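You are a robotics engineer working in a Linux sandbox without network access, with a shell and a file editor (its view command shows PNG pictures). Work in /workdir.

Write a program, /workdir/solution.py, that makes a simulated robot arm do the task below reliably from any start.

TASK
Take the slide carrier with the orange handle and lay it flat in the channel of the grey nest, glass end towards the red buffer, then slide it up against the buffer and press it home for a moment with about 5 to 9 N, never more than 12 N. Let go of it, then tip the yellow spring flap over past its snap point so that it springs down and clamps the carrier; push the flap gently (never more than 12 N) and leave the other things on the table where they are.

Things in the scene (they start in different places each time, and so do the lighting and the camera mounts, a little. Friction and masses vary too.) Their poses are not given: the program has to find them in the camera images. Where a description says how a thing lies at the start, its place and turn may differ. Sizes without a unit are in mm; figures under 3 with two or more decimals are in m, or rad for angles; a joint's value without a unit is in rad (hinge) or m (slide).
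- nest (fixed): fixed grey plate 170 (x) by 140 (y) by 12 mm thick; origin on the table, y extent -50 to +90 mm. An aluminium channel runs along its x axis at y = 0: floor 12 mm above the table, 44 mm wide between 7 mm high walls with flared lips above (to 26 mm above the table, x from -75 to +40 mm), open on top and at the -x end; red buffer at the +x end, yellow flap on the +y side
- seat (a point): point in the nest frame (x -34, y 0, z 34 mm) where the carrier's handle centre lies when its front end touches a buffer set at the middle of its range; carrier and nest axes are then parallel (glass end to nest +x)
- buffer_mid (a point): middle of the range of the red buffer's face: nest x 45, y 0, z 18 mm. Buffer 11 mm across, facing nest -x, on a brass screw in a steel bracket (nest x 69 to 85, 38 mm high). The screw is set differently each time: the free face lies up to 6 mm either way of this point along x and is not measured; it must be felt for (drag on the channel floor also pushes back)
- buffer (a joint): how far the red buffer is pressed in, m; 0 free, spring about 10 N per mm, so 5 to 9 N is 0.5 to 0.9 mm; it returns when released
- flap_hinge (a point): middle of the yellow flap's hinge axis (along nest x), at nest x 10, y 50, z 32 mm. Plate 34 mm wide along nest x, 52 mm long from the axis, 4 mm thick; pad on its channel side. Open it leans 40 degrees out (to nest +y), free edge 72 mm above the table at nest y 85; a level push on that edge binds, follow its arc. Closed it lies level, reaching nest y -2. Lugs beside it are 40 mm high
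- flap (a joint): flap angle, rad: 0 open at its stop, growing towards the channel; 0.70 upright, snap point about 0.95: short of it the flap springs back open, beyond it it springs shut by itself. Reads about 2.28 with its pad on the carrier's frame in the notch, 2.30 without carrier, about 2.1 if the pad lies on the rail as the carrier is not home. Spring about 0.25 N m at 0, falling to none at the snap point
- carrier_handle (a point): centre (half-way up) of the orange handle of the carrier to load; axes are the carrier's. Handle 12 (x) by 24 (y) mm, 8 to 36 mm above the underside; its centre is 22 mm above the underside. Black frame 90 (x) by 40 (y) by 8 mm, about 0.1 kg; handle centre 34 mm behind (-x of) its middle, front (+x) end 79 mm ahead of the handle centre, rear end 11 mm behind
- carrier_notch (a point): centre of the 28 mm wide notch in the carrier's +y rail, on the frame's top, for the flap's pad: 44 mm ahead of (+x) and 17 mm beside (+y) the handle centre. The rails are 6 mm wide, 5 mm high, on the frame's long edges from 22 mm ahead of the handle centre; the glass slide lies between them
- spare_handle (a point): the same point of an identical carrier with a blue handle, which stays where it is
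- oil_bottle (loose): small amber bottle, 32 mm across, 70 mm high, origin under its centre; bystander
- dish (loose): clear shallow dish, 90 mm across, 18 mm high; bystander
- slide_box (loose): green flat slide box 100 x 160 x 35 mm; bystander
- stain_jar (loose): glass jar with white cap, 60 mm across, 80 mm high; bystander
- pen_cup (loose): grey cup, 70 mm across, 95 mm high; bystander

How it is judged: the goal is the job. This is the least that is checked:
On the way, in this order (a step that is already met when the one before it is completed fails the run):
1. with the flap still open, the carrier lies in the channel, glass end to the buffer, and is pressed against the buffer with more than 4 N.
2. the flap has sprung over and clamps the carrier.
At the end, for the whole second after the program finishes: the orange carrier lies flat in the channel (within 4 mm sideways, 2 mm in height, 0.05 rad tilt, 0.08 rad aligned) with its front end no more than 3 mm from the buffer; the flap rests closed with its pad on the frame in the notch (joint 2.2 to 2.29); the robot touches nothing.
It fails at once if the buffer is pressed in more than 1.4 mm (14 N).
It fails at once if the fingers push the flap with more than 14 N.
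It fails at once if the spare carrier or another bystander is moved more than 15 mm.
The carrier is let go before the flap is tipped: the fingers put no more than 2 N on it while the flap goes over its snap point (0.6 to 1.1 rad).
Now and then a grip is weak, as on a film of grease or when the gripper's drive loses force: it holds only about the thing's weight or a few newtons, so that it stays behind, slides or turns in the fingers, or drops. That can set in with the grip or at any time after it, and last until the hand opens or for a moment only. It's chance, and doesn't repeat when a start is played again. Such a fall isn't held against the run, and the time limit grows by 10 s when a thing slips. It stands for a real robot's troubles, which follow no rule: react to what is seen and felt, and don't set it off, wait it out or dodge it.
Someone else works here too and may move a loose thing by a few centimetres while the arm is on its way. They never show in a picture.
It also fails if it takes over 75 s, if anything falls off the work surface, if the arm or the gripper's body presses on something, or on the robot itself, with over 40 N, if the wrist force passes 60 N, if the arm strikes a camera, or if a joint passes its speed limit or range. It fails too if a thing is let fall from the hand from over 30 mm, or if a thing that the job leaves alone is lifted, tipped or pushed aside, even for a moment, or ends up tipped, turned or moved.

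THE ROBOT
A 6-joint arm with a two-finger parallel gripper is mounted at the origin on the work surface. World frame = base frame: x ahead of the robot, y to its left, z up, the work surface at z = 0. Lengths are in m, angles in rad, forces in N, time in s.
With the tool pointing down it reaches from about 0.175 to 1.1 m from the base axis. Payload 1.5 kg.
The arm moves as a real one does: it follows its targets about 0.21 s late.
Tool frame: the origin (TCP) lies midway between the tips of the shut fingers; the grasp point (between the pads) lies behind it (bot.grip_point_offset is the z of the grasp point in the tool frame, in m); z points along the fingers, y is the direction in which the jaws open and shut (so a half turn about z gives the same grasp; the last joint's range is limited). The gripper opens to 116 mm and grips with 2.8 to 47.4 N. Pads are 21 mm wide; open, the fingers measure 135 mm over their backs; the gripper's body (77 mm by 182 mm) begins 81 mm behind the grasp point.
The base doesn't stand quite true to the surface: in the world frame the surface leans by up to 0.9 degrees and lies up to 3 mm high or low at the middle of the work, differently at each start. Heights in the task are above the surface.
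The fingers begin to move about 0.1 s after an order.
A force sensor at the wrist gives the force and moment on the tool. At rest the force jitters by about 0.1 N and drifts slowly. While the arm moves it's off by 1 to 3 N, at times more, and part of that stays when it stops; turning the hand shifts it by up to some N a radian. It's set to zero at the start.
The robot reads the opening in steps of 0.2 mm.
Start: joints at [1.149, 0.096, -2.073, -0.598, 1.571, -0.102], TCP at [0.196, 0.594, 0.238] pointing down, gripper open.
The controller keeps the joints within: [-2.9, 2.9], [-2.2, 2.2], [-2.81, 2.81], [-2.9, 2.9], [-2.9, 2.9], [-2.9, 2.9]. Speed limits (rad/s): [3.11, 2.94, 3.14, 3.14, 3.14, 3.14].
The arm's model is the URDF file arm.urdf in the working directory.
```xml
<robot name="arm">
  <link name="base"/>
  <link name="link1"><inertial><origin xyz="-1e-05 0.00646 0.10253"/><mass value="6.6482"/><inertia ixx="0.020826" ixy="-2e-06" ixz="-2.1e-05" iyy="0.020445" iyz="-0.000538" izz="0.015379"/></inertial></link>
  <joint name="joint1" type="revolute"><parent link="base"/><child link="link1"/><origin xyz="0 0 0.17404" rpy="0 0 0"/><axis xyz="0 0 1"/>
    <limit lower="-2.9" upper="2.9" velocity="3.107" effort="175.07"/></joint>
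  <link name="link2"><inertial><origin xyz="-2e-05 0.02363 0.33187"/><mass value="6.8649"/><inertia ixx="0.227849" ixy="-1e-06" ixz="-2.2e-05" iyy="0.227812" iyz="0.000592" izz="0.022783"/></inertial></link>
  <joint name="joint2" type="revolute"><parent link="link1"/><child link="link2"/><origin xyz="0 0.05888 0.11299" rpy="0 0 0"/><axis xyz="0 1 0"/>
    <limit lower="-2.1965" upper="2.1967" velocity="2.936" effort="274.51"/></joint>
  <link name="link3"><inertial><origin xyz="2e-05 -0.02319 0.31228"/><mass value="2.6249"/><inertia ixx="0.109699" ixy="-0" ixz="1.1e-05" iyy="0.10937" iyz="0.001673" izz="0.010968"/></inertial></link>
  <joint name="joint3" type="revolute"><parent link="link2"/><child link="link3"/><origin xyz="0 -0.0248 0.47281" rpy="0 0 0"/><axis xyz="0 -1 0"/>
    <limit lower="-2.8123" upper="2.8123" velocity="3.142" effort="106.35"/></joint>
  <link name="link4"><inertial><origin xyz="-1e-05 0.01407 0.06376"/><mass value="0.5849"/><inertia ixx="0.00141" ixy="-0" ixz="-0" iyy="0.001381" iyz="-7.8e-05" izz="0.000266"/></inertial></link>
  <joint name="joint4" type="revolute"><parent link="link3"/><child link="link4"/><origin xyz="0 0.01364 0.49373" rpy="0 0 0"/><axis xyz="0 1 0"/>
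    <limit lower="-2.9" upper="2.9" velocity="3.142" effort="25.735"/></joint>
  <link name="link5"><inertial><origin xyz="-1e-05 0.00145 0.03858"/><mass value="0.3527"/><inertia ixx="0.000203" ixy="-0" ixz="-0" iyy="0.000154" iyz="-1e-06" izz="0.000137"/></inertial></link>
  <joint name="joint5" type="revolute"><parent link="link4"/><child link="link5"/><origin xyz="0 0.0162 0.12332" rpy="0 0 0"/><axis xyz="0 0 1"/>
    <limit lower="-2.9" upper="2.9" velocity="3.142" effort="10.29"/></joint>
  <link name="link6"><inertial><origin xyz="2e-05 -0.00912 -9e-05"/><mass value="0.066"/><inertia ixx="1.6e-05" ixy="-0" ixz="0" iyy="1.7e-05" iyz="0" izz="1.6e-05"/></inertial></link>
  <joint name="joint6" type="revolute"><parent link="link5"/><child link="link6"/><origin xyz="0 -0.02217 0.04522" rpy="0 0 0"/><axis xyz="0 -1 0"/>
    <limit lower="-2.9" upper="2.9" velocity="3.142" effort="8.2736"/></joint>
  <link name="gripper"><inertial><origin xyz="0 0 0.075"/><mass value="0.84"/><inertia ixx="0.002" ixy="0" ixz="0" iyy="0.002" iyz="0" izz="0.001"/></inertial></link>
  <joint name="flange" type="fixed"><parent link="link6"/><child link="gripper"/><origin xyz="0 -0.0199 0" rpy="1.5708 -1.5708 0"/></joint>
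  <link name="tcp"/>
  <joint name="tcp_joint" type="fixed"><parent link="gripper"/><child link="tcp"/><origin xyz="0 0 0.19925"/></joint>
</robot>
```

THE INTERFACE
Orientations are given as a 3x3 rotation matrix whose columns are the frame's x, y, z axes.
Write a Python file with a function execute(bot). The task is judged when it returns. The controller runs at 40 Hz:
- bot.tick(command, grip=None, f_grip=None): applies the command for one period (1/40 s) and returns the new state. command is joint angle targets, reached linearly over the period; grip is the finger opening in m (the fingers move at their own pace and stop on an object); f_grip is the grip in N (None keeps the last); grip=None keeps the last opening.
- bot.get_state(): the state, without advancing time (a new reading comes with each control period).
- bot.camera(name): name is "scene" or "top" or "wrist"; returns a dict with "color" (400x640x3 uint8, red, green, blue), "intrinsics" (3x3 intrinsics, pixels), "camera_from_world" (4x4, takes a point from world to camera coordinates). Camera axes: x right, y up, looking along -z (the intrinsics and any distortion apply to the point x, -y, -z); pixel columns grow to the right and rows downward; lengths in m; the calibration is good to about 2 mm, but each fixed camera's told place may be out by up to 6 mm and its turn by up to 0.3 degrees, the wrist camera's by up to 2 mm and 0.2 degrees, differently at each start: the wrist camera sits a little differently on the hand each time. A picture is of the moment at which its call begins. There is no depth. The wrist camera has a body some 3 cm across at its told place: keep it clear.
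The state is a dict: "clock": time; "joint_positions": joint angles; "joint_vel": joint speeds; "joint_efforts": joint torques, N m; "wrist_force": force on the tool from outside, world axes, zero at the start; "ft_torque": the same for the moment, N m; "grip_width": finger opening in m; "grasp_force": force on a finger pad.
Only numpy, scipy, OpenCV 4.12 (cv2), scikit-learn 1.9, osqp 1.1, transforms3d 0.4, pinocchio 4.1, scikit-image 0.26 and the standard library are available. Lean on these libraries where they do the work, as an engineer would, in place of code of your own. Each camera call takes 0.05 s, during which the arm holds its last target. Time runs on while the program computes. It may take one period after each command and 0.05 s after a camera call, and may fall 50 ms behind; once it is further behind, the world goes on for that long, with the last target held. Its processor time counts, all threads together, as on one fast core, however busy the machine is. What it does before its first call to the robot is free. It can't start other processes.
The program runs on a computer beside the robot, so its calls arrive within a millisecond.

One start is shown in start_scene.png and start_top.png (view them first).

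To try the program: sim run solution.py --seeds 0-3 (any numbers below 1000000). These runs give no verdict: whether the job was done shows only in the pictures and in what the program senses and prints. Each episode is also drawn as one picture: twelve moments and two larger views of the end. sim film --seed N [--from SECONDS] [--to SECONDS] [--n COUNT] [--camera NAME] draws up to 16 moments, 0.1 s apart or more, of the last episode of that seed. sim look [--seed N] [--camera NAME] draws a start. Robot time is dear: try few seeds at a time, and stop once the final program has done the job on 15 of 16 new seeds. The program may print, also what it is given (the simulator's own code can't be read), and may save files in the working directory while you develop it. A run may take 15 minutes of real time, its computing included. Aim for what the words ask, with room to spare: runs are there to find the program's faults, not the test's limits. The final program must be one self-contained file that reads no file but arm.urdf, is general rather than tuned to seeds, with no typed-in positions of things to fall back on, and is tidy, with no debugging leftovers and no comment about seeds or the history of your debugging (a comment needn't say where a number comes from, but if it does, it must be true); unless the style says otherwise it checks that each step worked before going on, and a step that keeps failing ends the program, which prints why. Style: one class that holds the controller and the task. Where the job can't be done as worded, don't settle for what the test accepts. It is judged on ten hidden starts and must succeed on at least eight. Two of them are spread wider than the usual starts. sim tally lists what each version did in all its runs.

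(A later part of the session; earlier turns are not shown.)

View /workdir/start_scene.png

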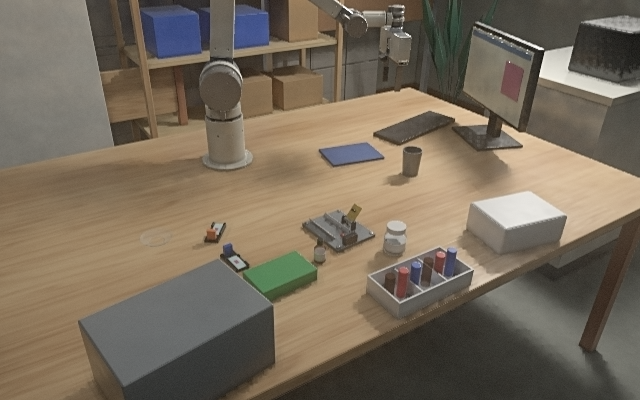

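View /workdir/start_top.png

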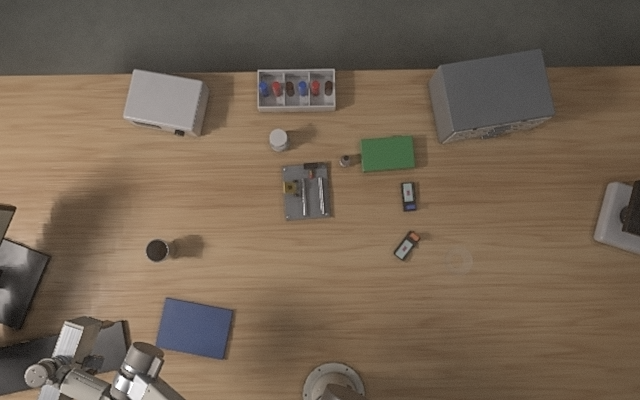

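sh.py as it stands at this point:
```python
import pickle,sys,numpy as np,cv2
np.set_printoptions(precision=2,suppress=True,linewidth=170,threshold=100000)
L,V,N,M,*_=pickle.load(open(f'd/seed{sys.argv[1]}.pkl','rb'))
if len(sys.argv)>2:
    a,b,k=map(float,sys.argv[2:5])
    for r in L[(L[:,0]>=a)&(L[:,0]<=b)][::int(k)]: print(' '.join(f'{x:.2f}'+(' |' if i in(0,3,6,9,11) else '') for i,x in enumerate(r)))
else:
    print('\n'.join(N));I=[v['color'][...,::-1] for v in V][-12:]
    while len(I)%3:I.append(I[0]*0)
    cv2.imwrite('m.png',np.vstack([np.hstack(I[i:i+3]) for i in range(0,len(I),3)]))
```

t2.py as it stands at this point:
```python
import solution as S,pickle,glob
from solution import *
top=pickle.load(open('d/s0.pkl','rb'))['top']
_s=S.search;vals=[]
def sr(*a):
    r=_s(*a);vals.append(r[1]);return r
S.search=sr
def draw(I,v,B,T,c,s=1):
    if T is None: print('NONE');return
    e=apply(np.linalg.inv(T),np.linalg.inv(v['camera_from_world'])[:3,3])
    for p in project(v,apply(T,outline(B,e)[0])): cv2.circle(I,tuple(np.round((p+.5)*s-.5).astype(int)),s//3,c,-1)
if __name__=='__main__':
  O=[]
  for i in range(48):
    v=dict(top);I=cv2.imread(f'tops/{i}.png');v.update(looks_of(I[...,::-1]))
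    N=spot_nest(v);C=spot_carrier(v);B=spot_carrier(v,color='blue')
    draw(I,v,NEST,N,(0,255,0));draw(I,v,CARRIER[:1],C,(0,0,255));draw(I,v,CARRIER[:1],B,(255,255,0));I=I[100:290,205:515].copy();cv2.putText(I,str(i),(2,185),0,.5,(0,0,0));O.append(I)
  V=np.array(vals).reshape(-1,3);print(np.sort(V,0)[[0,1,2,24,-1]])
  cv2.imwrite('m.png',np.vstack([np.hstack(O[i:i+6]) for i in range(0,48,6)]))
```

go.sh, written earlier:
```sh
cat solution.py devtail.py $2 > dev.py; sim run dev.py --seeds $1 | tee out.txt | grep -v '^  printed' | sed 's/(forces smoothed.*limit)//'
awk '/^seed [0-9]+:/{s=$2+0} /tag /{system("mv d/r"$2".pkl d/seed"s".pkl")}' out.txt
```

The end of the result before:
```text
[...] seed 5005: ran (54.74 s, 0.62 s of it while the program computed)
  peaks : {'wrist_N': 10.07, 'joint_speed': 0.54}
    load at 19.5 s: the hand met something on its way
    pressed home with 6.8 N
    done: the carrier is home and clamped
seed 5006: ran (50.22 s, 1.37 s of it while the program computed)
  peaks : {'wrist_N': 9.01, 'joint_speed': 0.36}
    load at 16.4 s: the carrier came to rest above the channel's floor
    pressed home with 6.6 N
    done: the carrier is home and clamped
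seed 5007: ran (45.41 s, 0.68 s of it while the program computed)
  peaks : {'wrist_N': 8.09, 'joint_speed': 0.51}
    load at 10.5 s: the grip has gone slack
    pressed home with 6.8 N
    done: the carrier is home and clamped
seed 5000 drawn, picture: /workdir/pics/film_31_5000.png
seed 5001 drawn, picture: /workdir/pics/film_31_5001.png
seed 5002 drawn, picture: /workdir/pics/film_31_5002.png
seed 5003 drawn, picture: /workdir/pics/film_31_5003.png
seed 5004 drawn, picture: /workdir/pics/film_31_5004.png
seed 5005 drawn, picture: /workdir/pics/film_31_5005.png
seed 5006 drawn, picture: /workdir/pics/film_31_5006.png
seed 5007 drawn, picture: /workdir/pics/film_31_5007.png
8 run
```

```bash
cd /workdir; bash go.sh 5001,5004 | head -30; python sh.py 5004 | head -32; python sh.py 5004 15.5 18 4; python sh.py 5001 | head -50; python - <<'E'
from t2 import *
O=[]
for s in (5001,5004):
  L,V,N,M,nest,car=pickle.load(open(f'd/seed{s}.pkl','rb'))
  O.append(np.hstack([cv2.resize(V[i]['color'][130:350,270:600,::-1],None,fx=3,fy=3,interpolation=cv2.INTER_CUBIC) for i in (5,6)]))
cv2.imwrite('m.png',np.vstack(O))
E
```

View /workdir/m.png

```text
seed 5001: ran (40.43 s, 0.96 s of it while the program computed)
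  peaks : {'wrist_N': 7.21, 'joint_speed': 0.34}
    carry 1 0.056 side 1
    pressed home with 6.8 N
    home -0.0303 held [-29.58   0.    14.67]
    press peak [6.99 0.8  3.21] 7.7
    seat [-0.16  1.5   4.27] [0.16 0.42 0.55]
    flap 2.08
    tip_flap peak [1.89 4.3  3.91] 5.9
    flap 2.1
    expect_clamped at 39.0 s: the flap is not down in the carrier's notch
    flap 2.08
    expect_clamped at 39.0 s: the flap is not down in the carrier's notch
    giving up: the flap is not down in the carrier's notch
    tag 76915
seed 5004: ran (72.35 s, 3.67 s of it while the program computed)
  peaks : {'wrist_N': 9.28, 'joint_speed': 0.36}
    carry 1 0.056 side 1
    load at 17.5 s: the hand met something on its way
    load at 28.8 s: the hand met something on its way
    load at 40.0 s: the hand met something on its way
    pressed home with 6.8 N
    home -0.0393 held [-38.57  -0.18  12.43]
    press peak [7.05 2.59 5.1 ] 8.7
    seat [-0.06  0.03  0.49] [-0.15  0.06  0.47]
    flap 2.26
    tip_flap peak [1.86 4.09 4.17] 5.7
    flap 2.26
    seat [-0.5  -0.09  0.24] [ 0.44 -0.14 -1.96]
    done: the carrier is home and clamped
  v0 search red [ 523.67 -346.85    0.  ] [  0.     0.   -51.64] 0.569
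  v0 search yellow [592.08 206.27   0.  ] [0.  0.  4.9] 0.367
  v1 search yellow [599.94 203.95  -0.  ] [0.   0.   5.33] 0.596
  v1 fit grey 0.01 [597.05 203.87  -2.06] [-0.38  0.46  4.76] q=0.97
reach_handle 2.77 side 1
measure_carrier 5.58 side 1
  v2 search red [ 527.63 -352.24   -0.  ] [  0.     0.   -50.79] 0.561
  v2 fit dark 0.005 [ 526.3  -347.95   -3.9 ] [ -0.09   0.28 -53.48] q=0.92
  in nest [-116.27 -544.02   -5.81] [  0.27  -0.2  -58.23]
measure_carrier 6.85 side 1
  v3 fit dark 0.005 [ 526.03 -348.23   -4.11] [ -0.26   0.56 -53.19] q=0.98
  in nest [-116.56 -544.27   -6.03] [  0.13   0.09 -57.95]
measure_carrier 8.50 side 1
  v4 fit dark 0.005 [ 525.66 -348.57   -4.69] [ -0.37   0.79 -53.04] q=0.96
  in nest [-116.96 -544.58   -6.6 ] [  0.04   0.33 -57.8 ]
pick 8.50 side 1
measure_in_hand 10.20 side 1
  v5 fit dark 0.005 [ 526.98 -349.91   13.49] [ -0.32   0.65 -53.03] q=0.96
  inhand [ 0.98 -0.48 -0.66] [-0.04  0.02  0.16]
carry 10.20 side 1
plan_route 10.20 side 1
  v5 search red [ 523.67 -346.85    0.  ] [  0.     0.   -51.64] 0.569
  v5 search blue [ 497.14 -191.49    0.  ] [ 0.    0.   13.39] 0.523
measure_in_hand 15.91 side 1
  v6 fit dark 0.005 [530.5  199.1   38.92] [-0.43  0.53  4.7 ] q=0.91
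  inhand [ 0.75 -0.19  0.1 ] [-0.04  0.1   0.11]
  v6 fit grey 0.002 [596.98 203.92  -1.67] [-0.41  0.35  4.74] q=0.95
lay 15.91 side 1
recover 17.51 side 1
let_go 17.91 side 1
reach_handle 20.01 side 1
measure_carrier 20.83 side 1
15.51 | -67.97 0.48 56.66 | -68.18 0.31 62.34 | 1.09 -0.56 -0.94 | 11.93 34.98 | 0.01 0.02 0.00
15.61 | -67.97 0.48 56.66 | -68.23 0.34 58.28 | 1.23 0.05 -1.25 | 11.93 34.98 | 0.01 0.03 0.00
15.71 | -67.97 0.48 56.66 | -67.91 0.43 56.98 | 1.03 0.11 -1.24 | 11.93 34.98 | -0.00 0.03 0.00
15.81 | -67.97 0.48 56.66 | -67.45 0.54 57.12 | 0.95 0.24 -0.86 | 11.93 34.98 | 0.00 0.02 0.01
15.91 | -67.97 0.48 56.66 | -67.22 0.60 57.29 | 0.71 0.19 -0.86 | 11.93 34.98 | -0.00 0.04 0.00
16.06 | -67.86 0.51 56.31 | -66.97 0.67 57.04 | 0.86 0.03 -0.98 | 11.93 34.98 | 0.00 0.04 0.00
16.16 | -67.86 0.51 56.31 | -66.92 0.68 57.07 | 0.87 0.05 -0.94 | 11.93 34.98 | 0.01 0.04 -0.00
16.26 | -67.84 0.51 56.23 | -66.90 0.69 57.09 | -0.06 0.05 -0.08 | 11.93 34.98 | 0.00 0.03 -0.00
16.36 | -67.71 0.50 55.69 | -66.86 0.68 57.11 | 0.06 -0.05 0.11 | 11.93 34.98 | -0.00 0.05 0.01
16.46 | -67.42 0.48 54.46 | -66.96 0.67 56.60 | -0.11 -0.04 -0.06 | 11.93 34.98 | 0.00 0.04 -0.00
16.56 | -66.93 0.46 52.47 | -67.05 0.67 55.68 | 0.18 -0.10 0.24 | 11.93 34.98 | 0.01 0.04 0.01
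16.66 | -66.29 0.42 49.79 | -67.13 0.67 54.16 | 0.17 0.29 0.20 | 11.93 34.98 | -0.00 0.04 0.01
16.76 | -65.52 0.38 46.61 | -67.31 0.65 51.79 | 0.05 0.38 0.33 | 11.93 34.98 | 0.00 0.04 0.01
16.86 | -64.69 0.33 43.18 | -67.62 0.62 48.62 | -0.27 0.02 -0.17 | 11.93 34.98 | 0.01 0.03 -0.00
16.96 | -63.88 0.29 39.78 | -68.03 0.59 44.88 | 0.49 0.43 -0.09 | 11.93 34.98 | 0.00 0.02 0.00
17.06 | -63.13 0.24 36.70 | -67.73 0.66 41.30 | 0.10 0.17 0.07 | 11.93 34.98 | -0.00 0.05 -0.01
17.16 | -62.53 0.21 34.18 | -65.86 1.26 38.74 | -0.28 0.28 -0.51 | 11.93 34.98 | 0.00 0.03 0.01
17.26 | -62.09 0.19 32.38 | -64.30 1.71 36.36 | 0.35 0.11 -0.49 | 11.93 34.98 | -0.01 0.03 0.01
17.36 | -61.84 0.17 31.33 | -63.45 1.85 34.15 | -0.08 0.15 0.23 | 11.93 34.98 | 0.04 0.01 0.01
17.46 | -61.75 0.17 30.94 | -61.41 1.63 33.61 | -1.00 0.24 7.66 | 11.93 35.00 | 0.18 0.17 0.03
17.56 | -60.95 1.58 33.58 | -59.94 1.48 33.54 | -2.15 -0.31 10.11 | 11.93 34.98 | 0.21 0.31 0.03
17.66 | -60.95 1.58 33.58 | -59.76 1.50 33.58 | -1.56 -0.09 7.61 | 11.93 34.98 | 0.17 0.24 0.01
17.76 | -60.95 1.58 33.58 | -59.75 1.50 33.58 | -1.57 -0.17 7.58 | 11.93 34.98 | 0.16 0.23 0.03
17.86 | -60.95 1.58 33.58 | -59.75 1.50 33.58 | -1.56 -0.06 7.69 | 11.93 34.98 | 0.17 0.24 0.02
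17.96 | -60.06 1.51 33.59 | -59.75 1.50 33.58 | -1.54 -0.06 7.58 | 11.93 34.98 | 0.15 0.24 0.01
  v0 search red [ 474.42 -147.44    0.  ] [  0.     0.   -49.52] 0.781
  v0 search yellow [593.79 267.17   0.  ] [0.   0.   1.27] 0.444
  v1 search yellow [596.9  270.24  -0.  ] [0.   0.   3.63] 0.597
  v1 fit grey 0.01 [593.89 270.1   -0.38] [-0.25 -0.33  2.65] q=0.99
reach_handle 2.66 side 1
measure_carrier 5.04 side 1
  v2 search red [ 477.82 -151.56    0.  ] [  0.     0.   -46.13] 0.484
  v2 fit dark 0.005 [ 477.   -147.97   -6.37] [ -0.02   0.09 -49.13] q=0.80
  v2 fit dark 0.3 [ 476.65 -148.23   -5.56] [  1.04   0.95 -49.42] q=0.79
  v2 search red [ 478.68 -147.82   12.  ] [  0.    0.  -49.1] 0.478
  v2 fit dark 0.005 [ 477.01 -147.95   -6.25] [ -0.01   0.08 -49.15] q=0.79
  v2 fit dark 0.3 [ 476.66 -148.19   -5.26] [  1.16   0.91 -49.46] q=0.79
  v2 search red [ 478.55 -142.09   24.  ] [  0.     0.   -47.82] 0.479
  v2 fit dark 0.005 [ 477.02 -147.93   -6.19] [ -0.     0.07 -49.15] q=0.79
  v2 fit dark 0.3 [ 476.67 -148.16   -5.08] [  1.21   0.89 -49.46] q=0.77
  in nest [-136.09 -412.25   -3.06] [  0.25   0.41 -51.78]
measure_carrier 6.65 side 1
  v3 fit dark 0.005 [ 476.58 -148.12   -5.94] [ -0.06   0.23 -49.12] q=0.98
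  in nest [-136.52 -412.38   -2.62] [  0.21   0.55 -51.77]
measure_carrier 8.28 side 1
  v4 fit dark 0.005 [ 476.25 -148.3    -5.78] [ -0.01   0.26 -49.08] q=0.97
  in nest [-136.85 -412.54   -2.45] [  0.26   0.58 -51.72]
pick 8.28 side 1
measure_in_hand 9.97 side 1
  v5 fit dark 0.005 [ 478.99 -149.96   13.19] [ -0.16   0.31 -49.07] q=0.97
  inhand [ 1.11 -0.22  0.45] [0.02 0.04 0.05]
carry 9.97 side 1
plan_route 9.97 side 1
  v5 search red [ 474.42 -147.44    0.  ] [  0.     0.   -49.52] 0.781
  v5 search blue [ 562.92 -308.93    0.  ] [  0.     0.   -28.87] 0.754
measure_in_hand 14.85 side 1
  v6 fit dark 0.005 [527.46 266.97  39.81] [-0.34 -0.25  2.73] q=0.80
  v6 fit dark 0.3 [527.37 266.81  40.24] [-0.19  1.19  2.7 ] q=0.80
  inhand [ 1.12 -0.27  0.33] [-0.02  0.13  0.14]
  v6 fit grey 0.002 [593.62 269.75   0.47] [-0.28 -0.5   2.67] q=0.92
lay 14.85 side 1
slide 16.95 side 1
  -> 0.22129228824889247
press 25.73 side 1
let_go 26.65 side 1
measure_carrier 29.15 side 1
  v7 fit dark 0.005 [563.2  269.74  16.21] [-0.33 -0.58  3.18] q=0.69
  v7 fit dark 0.3 [559.56 277.88  31.82] [ 4.33 -8.56  0.91] q=0.53
  v7 search red [562.76 264.47   0.  ] [0.   0.   2.39] 0.437
  v7 fit dark 0.005 [563.09 269.69  16.59] [-0.14 -0.08  3.22] q=0.70
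  v7 fit dark 0.3 [559.62 277.83  31.51] [ 4.22 -8.71  0.87] q=0.51
  v7 search red [568.08 270.15  12.  ] [0.   0.   0.66] 0.433
  v7 fit dark 0.005 [563.05 269.77  16.83] [-0.1  -0.08  3.2 ] q=0.68
  v7 fit dark 0.3 [559.54 277.96  32.02] [ 4.35 -8.62  0.88] q=0.53
  v7 search red [564.45 273.35  24.  ] [0.   0.   0.69] 0.420
Exception ignored on flushing sys.stdout:
BrokenPipeError: [Errno 32] Broken pipe
```

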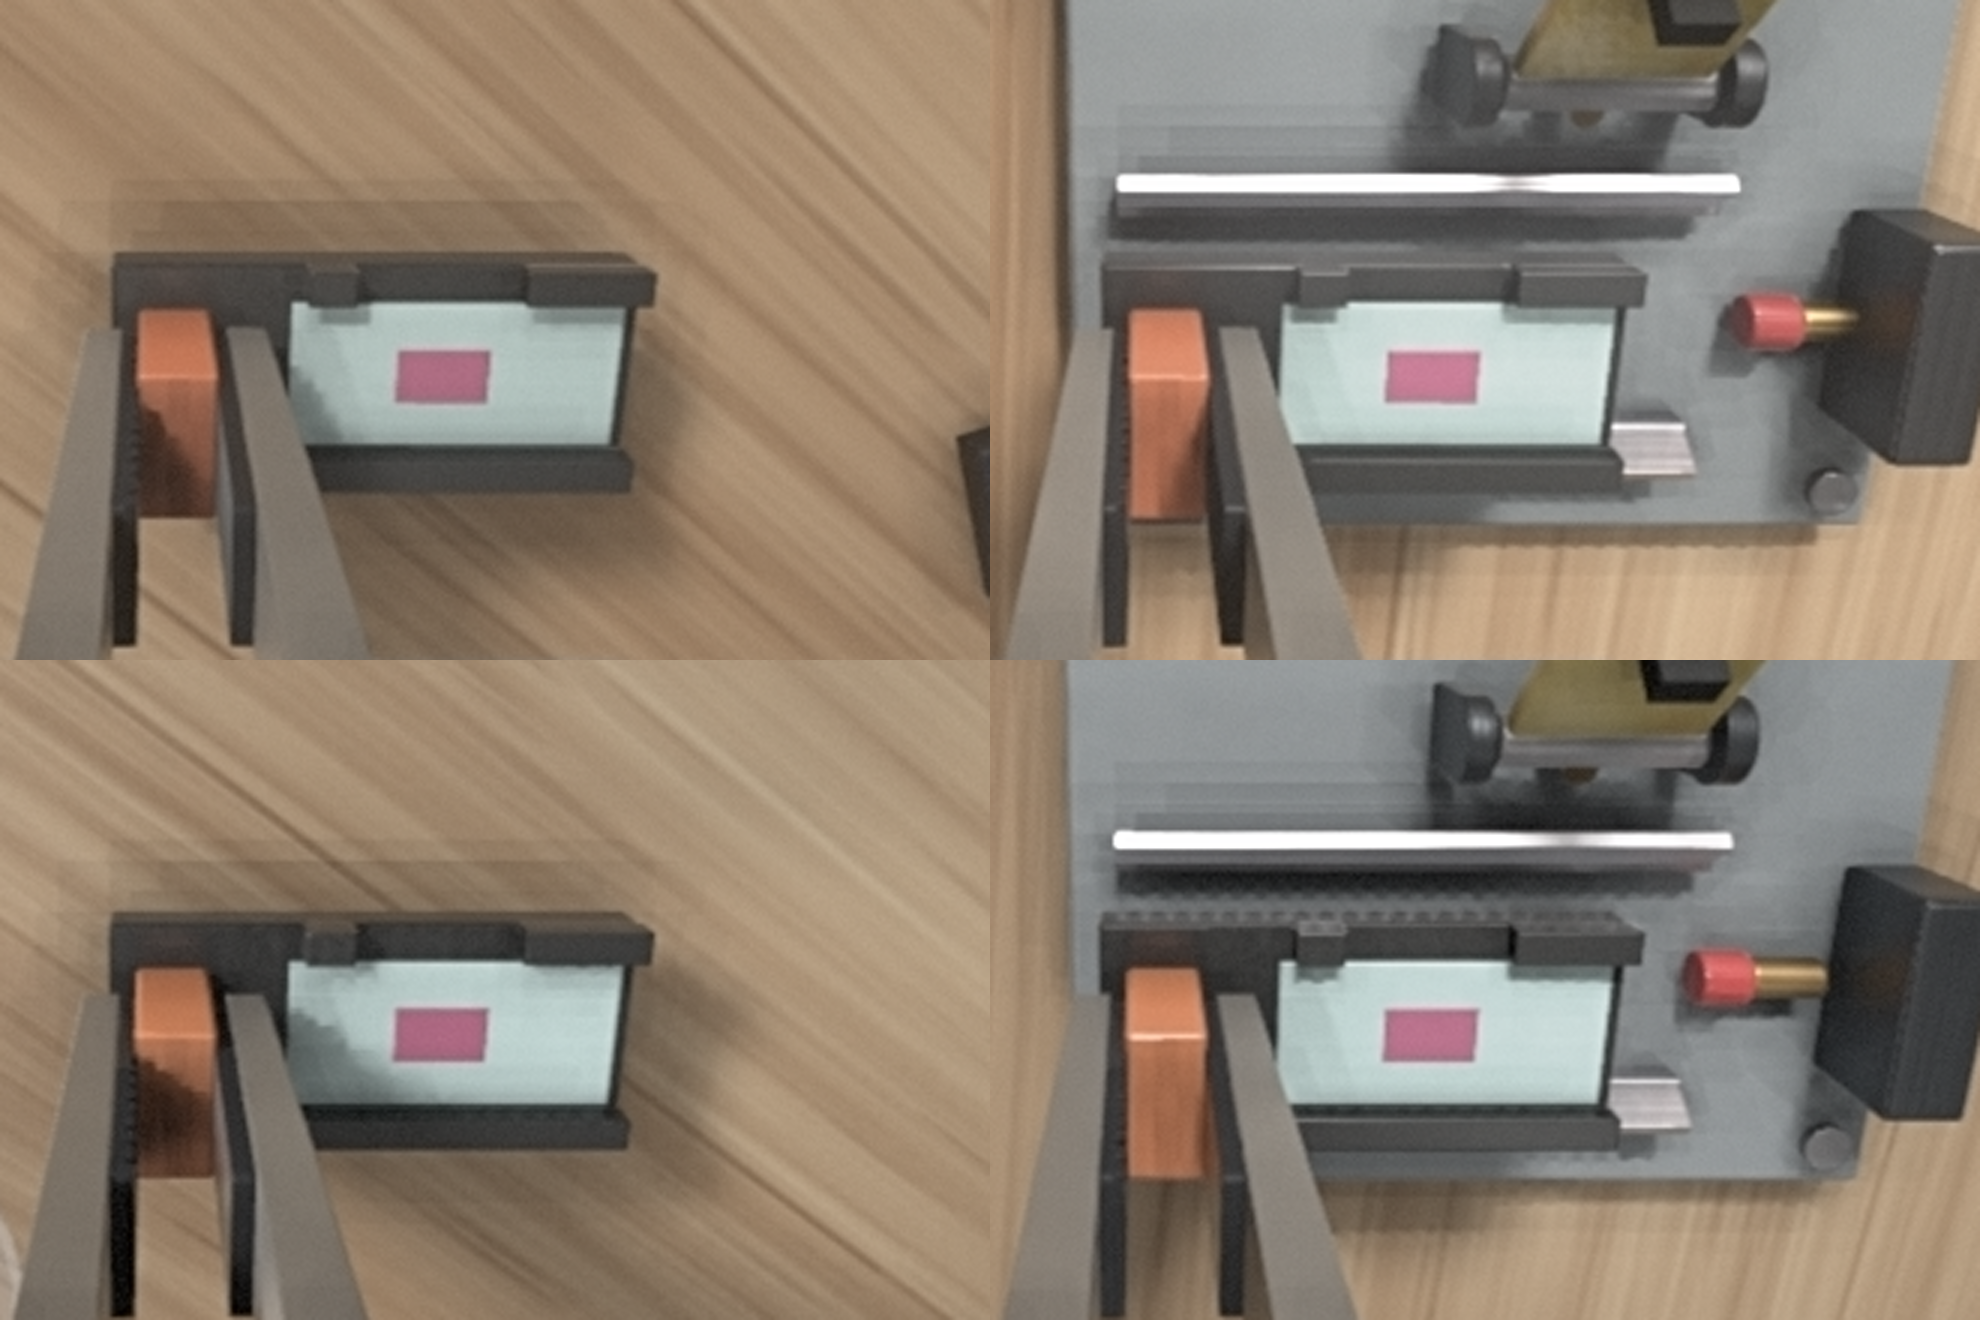

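```bash
cd /workdir; cat > t7.py <<'E'
from t2 import *
import glob,re
np.set_printoptions(precision=2,suppress=True,linewidth=170)
def blob(v,nest,x,z,hx=9):
    xs,ys=np.meshgrid(np.arange(x-hx,x+hx,.25),np.arange(-10,10.01,.25))
    P=apply(nest,np.stack([xs,ys,xs*0+z],-1)*1e-3);w=sample(v['orange'],project(v,P));w=(w>w.max()*.5);return (w*ys).sum()/w.sum()
for f in sorted(glob.glob('d/seed*.pkl')):
    L,V,N,M,nest,car=pickle.load(open(f,'rb'))
    h=[int(re.match(r'  v(\d+)',n).group(1)) for i,n in enumerate(N[:-1]) if 'fit grey 0.002' in n and N[i+1].startswith('lay')]
    if not h or h[-1]+1>=len(V): continue
    h=h[-1];a,b=V[h],V[h+1]
    for v in (a,b,V[1]):v.update(looks_of(v['color']))
    side=np.sign(relative(nest,a['hand'][0])[1,0]);t=[t for m,t in M if m=='let_go'][-1];r=L[L[:,0]<=t][-1]
    n2,q=fit(b,NEST,nest,.002);ta=relative(nest,a['hand'][0])[:3,3]*1e3
    print(f[6:-4],side,'buffer y: first,hover,seat %.2f %.2f %.2f'%tuple(blob(v,nest,50,18,11) for v in (V[1],a,b)),'pink hover->press %.2f seat %.2f'%(blob(a,nest,ta[0]+48,ta[2]-16+9.2)-ta[1]+r[5],blob(b,nest,r[4]+48,21.2)),'nest refit',relative(nest,n2)[:3,3]*1e3,'tcp',r[4:7])
L,V,N,M,nest,car=pickle.load(open('d/seed5001.pkl','rb'));O=[]
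for v in V[7:9]:
    I=cv2.resize(v['color'][...,::-1],None,fx=3,fy=3,interpolation=cv2.INTER_CUBIC);draw(I,v,NEST,nest,(0,255,0),3)
    T=nest@pose(.01,.05,.032);T[:3,:3]=T[:3,:3]@pin.exp3(np.array([2.28-.7,0,0]));draw(I,v,FLAP,T,(255,0,0),3);u=int(project(v,nest[:3,3])[0])*3;O.append(I[200:950,u-450:u+450])
cv2.imwrite('m.png',np.hstack(O));print(N[-12:])
E
python t7.py; python sh.py 5001 15.8 19 4
```

View /workdir/m.png

```text
0 1.0 buffer y: first,hover,seat -0.04 -0.33 -0.12 pink hover->press 0.53 seat 0.63 nest refit [-0.12  0.13  0.11] tcp [-29.66   1.01  28.93]
1 1.0 buffer y: first,hover,seat -0.77 -1.02 -0.88 pink hover->press 0.24 seat 0.45 nest refit [-0.36 -0.05 -0.48] tcp [-34.03   0.4   29.19]
14 1.0 buffer y: first,hover,seat -0.15 -0.46 -0.29 pink hover->press -0.23 seat 0.76 nest refit [-0.04  0.06 -0.47] tcp [-31.81   0.69  26.64]
18 -1.0 buffer y: first,hover,seat -0.04 0.05 0.15 pink hover->press -0.78 seat -1.03 nest refit [ 0.12 -0.13 -0.88] tcp [-27.79  -0.74  27.18]
2 1.0 buffer y: first,hover,seat -0.12 -0.89 -0.46 pink hover->press -0.01 seat 0.36 nest refit [-0.17  0.05 -0.33] tcp [-32.52   0.6   28.47]
25 1.0 buffer y: first,hover,seat 0.12 -0.50 -0.09 pink hover->press 0.39 seat 0.84 nest refit [ 0.04  0.07 -0.16] tcp [-37.5    0.81  27.47]
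3 1.0 buffer y: first,hover,seat -0.22 -0.74 -0.50 pink hover->press -0.28 seat 0.43 nest refit [-0.08 -0.04 -0.51] tcp [-38.78  -0.73  27.64]
32 1.0 buffer y: first,hover,seat -0.13 -0.79 -0.37 pink hover->press 0.15 seat 0.99 nest refit [-0.14  0.17  0.06] tcp [-30.84   0.21  27.14]
44 1.0 buffer y: first,hover,seat -0.06 -0.36 -0.23 pink hover->press 0.30 seat 0.39 nest refit [ 0.03 -0.09 -0.25] tcp [-35.95  -0.05  27.68]
5001 1.0 buffer y: first,hover,seat 0.18 -0.29 -0.15 pink hover->press 0.11 seat 1.34 nest refit [ 0.11  0.15 -0.42] tcp [-30.66   0.25  30.34]
5004 1.0 buffer y: first,hover,seat -0.21 -0.53 -0.32 pink hover->press -0.17 seat 0.34 nest refit [ 0.05 -0.02 -0.24] tcp [-39.24  -0.22  28.56]
6 -1.0 buffer y: first,hover,seat -0.53 -0.26 0.10 pink hover->press -0.68 seat -1.00 nest refit [-0.   -0.04 -1.79] tcp [-27.36  -0.91  27.79]
7 -1.0 buffer y: first,hover,seat -0.34 0.25 0.26 pink hover->press -0.55 seat -0.51 nest refit [ 0.14  0.03 -1.02] tcp [-37.02   0.42  27.47]
['  v7 fit dark 0.3 [559.56 277.98  31.99] [ 4.35 -8.73  0.84] q=0.54', '  in nest [-30.41   1.5   16.27] [0.16 0.42 0.55]', 'tip_flap 29.15 side 1', 'measure_flap 38.98 side 1', '  v8 fit grey 0.002 [593.62 269.91  -0.33] [-0.3  -0.55  2.67] q=1.00', '  -> 2.08', 'measure_flap 38.98 side 1', '  v9 fit grey 0.002 [593.59 269.9   -0.36] [-0.29 -0.55  2.69] q=1.00', '  -> 2.1', 'measure_flap 38.98 side 1', '  v10 fit grey 0.002 [593.58 269.89  -0.39] [-0.29 -0.55  2.67] q=1.00', '  -> 2.08']
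15.80 | -64.66 0.46 41.43 | -67.68 1.07 46.87 | -0.02 0.21 -0.06 | 11.93 25.03 | 0.00 0.04 -0.01
15.90 | -63.88 0.39 38.16 | -68.09 1.05 43.15 | -0.07 0.36 -0.27 | 11.93 25.04 | -0.00 0.04 -0.01
16.00 | -63.21 0.34 35.29 | -67.89 1.25 39.62 | -0.06 0.09 -0.50 | 11.93 25.04 | -0.01 0.05 -0.01
16.10 | -62.68 0.29 33.05 | -66.22 1.91 37.17 | 0.07 -0.01 -0.38 | 11.93 25.03 | -0.01 0.03 -0.00
16.20 | -62.33 0.26 31.57 | -64.66 1.94 34.98 | 0.14 0.16 -0.31 | 11.93 25.03 | -0.00 0.02 -0.00
16.30 | -62.16 0.25 30.85 | -63.41 1.29 33.17 | 0.01 -0.30 1.13 | 11.93 25.03 | -0.02 0.05 0.01
16.40 | -62.12 0.24 30.68 | -62.67 0.77 31.91 | -0.24 -0.21 1.11 | 11.93 25.04 | -0.04 0.06 0.00
16.50 | -61.82 0.24 30.52 | -62.35 0.42 31.19 | -0.51 -0.30 1.23 | 11.93 25.04 | -0.06 0.08 0.01
16.60 | -61.42 0.24 30.32 | -62.10 0.26 30.89 | -0.39 -0.30 1.14 | 11.93 25.03 | -0.07 0.08 -0.00
16.70 | -61.02 0.24 30.12 | -61.72 0.23 30.71 | -0.46 -0.36 1.35 | 11.93 25.03 | -0.10 0.10 0.01
16.80 | -60.62 0.24 29.92 | -61.30 0.22 30.50 | -0.84 -0.32 1.69 | 11.93 25.04 | -0.13 0.15 0.01
16.90 | -60.22 0.24 30.12 | -60.69 0.27 30.46 | -0.68 -0.56 2.95 | 11.93 25.03 | -0.16 0.18 0.01
17.00 | -59.77 0.24 30.25 | -60.21 0.30 30.43 | -0.75 -0.38 2.91 | 11.93 25.03 | -0.18 0.18 0.00
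17.10 | -59.27 0.24 30.29 | -59.83 0.30 30.44 | -0.63 -0.55 1.93 | 11.93 25.04 | -0.14 0.14 0.01
17.20 | -58.77 0.24 30.30 | -59.41 0.32 30.46 | -0.02 -0.24 1.05 | 11.93 25.04 | -0.12 0.11 0.00
17.30 | -58.27 0.24 30.30 | -58.87 0.35 30.51 | 0.00 -0.31 0.33 | 11.93 25.04 | -0.09 0.07 0.00
17.40 | -57.77 0.24 30.30 | -58.23 0.41 30.61 | -0.05 -0.31 -0.31 | 11.93 25.04 | -0.07 0.06 0.00
17.50 | -57.27 0.24 30.30 | -57.55 0.52 30.77 | -0.23 0.19 -0.01 | 11.93 25.04 | -0.07 0.06 0.00
17.60 | -56.77 0.24 30.30 | -57.18 0.49 30.71 | -0.15 -0.32 0.52 | 11.93 25.03 | -0.08 0.05 0.00
17.70 | -56.27 0.24 30.30 | -56.92 0.39 30.55 | -0.30 -0.44 0.17 | 11.93 25.03 | -0.11 0.06 0.01
17.80 | -55.77 0.24 30.30 | -56.54 0.34 30.47 | -0.24 -0.71 0.60 | 11.93 25.04 | -0.12 0.09 0.00
17.90 | -55.27 0.24 30.30 | -56.06 0.33 30.46 | -0.38 -0.56 0.78 | 11.93 25.04 | -0.11 0.10 0.00
18.00 | -54.77 0.24 30.30 | -55.59 0.33 30.44 | -0.65 -0.53 1.22 | 11.93 25.04 | -0.12 0.10 0.01
18.10 | -54.27 0.24 30.30 | -55.09 0.33 30.44 | -0.52 -0.50 1.49 | 11.93 25.04 | -0.13 0.11 -0.00
18.20 | -53.77 0.24 30.31 | -54.61 0.33 30.44 | -0.52 -0.64 1.67 | 11.93 25.04 | -0.13 0.11 0.00
18.30 | -53.27 0.24 30.32 | -54.12 0.33 30.43 | -0.57 -0.37 1.76 | 11.93 25.04 | -0.13 0.12 0.01
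18.40 | -52.77 0.24 30.33 | -53.64 0.32 30.42 | -0.43 -0.57 1.97 | 11.93 25.04 | -0.14 0.12 -0.00
18.50 | -52.27 0.24 30.35 | -53.15 0.33 30.42 | -0.32 -0.74 1.93 | 11.93 25.04 | -0.13 0.13 -0.00
18.60 | -51.77 0.24 30.37 | -52.67 0.31 30.42 | -0.15 -0.79 1.87 | 11.93 25.04 | -0.12 0.13 0.00
18.70 | -51.27 0.24 30.39 | -52.20 0.31 30.41 | -0.10 -0.47 1.94 | 11.93 25.04 | -0.11 0.13 -0.00
18.80 | -50.77 0.24 30.41 | -51.72 0.31 30.41 | -0.28 -0.55 1.90 | 11.93 25.04 | -0.10 0.11 0.00
18.90 | -50.27 0.24 30.43 | -51.24 0.30 30.41 | -0.40 -0.59 1.71 | 11.93 25.04 | -0.09 0.11 -0.01
19.00 | -49.77 0.24 30.47 | -50.76 0.31 30.41 | -0.21 -0.39 1.65 | 11.93 25.04 | -0.08 0.10 -0.00
```

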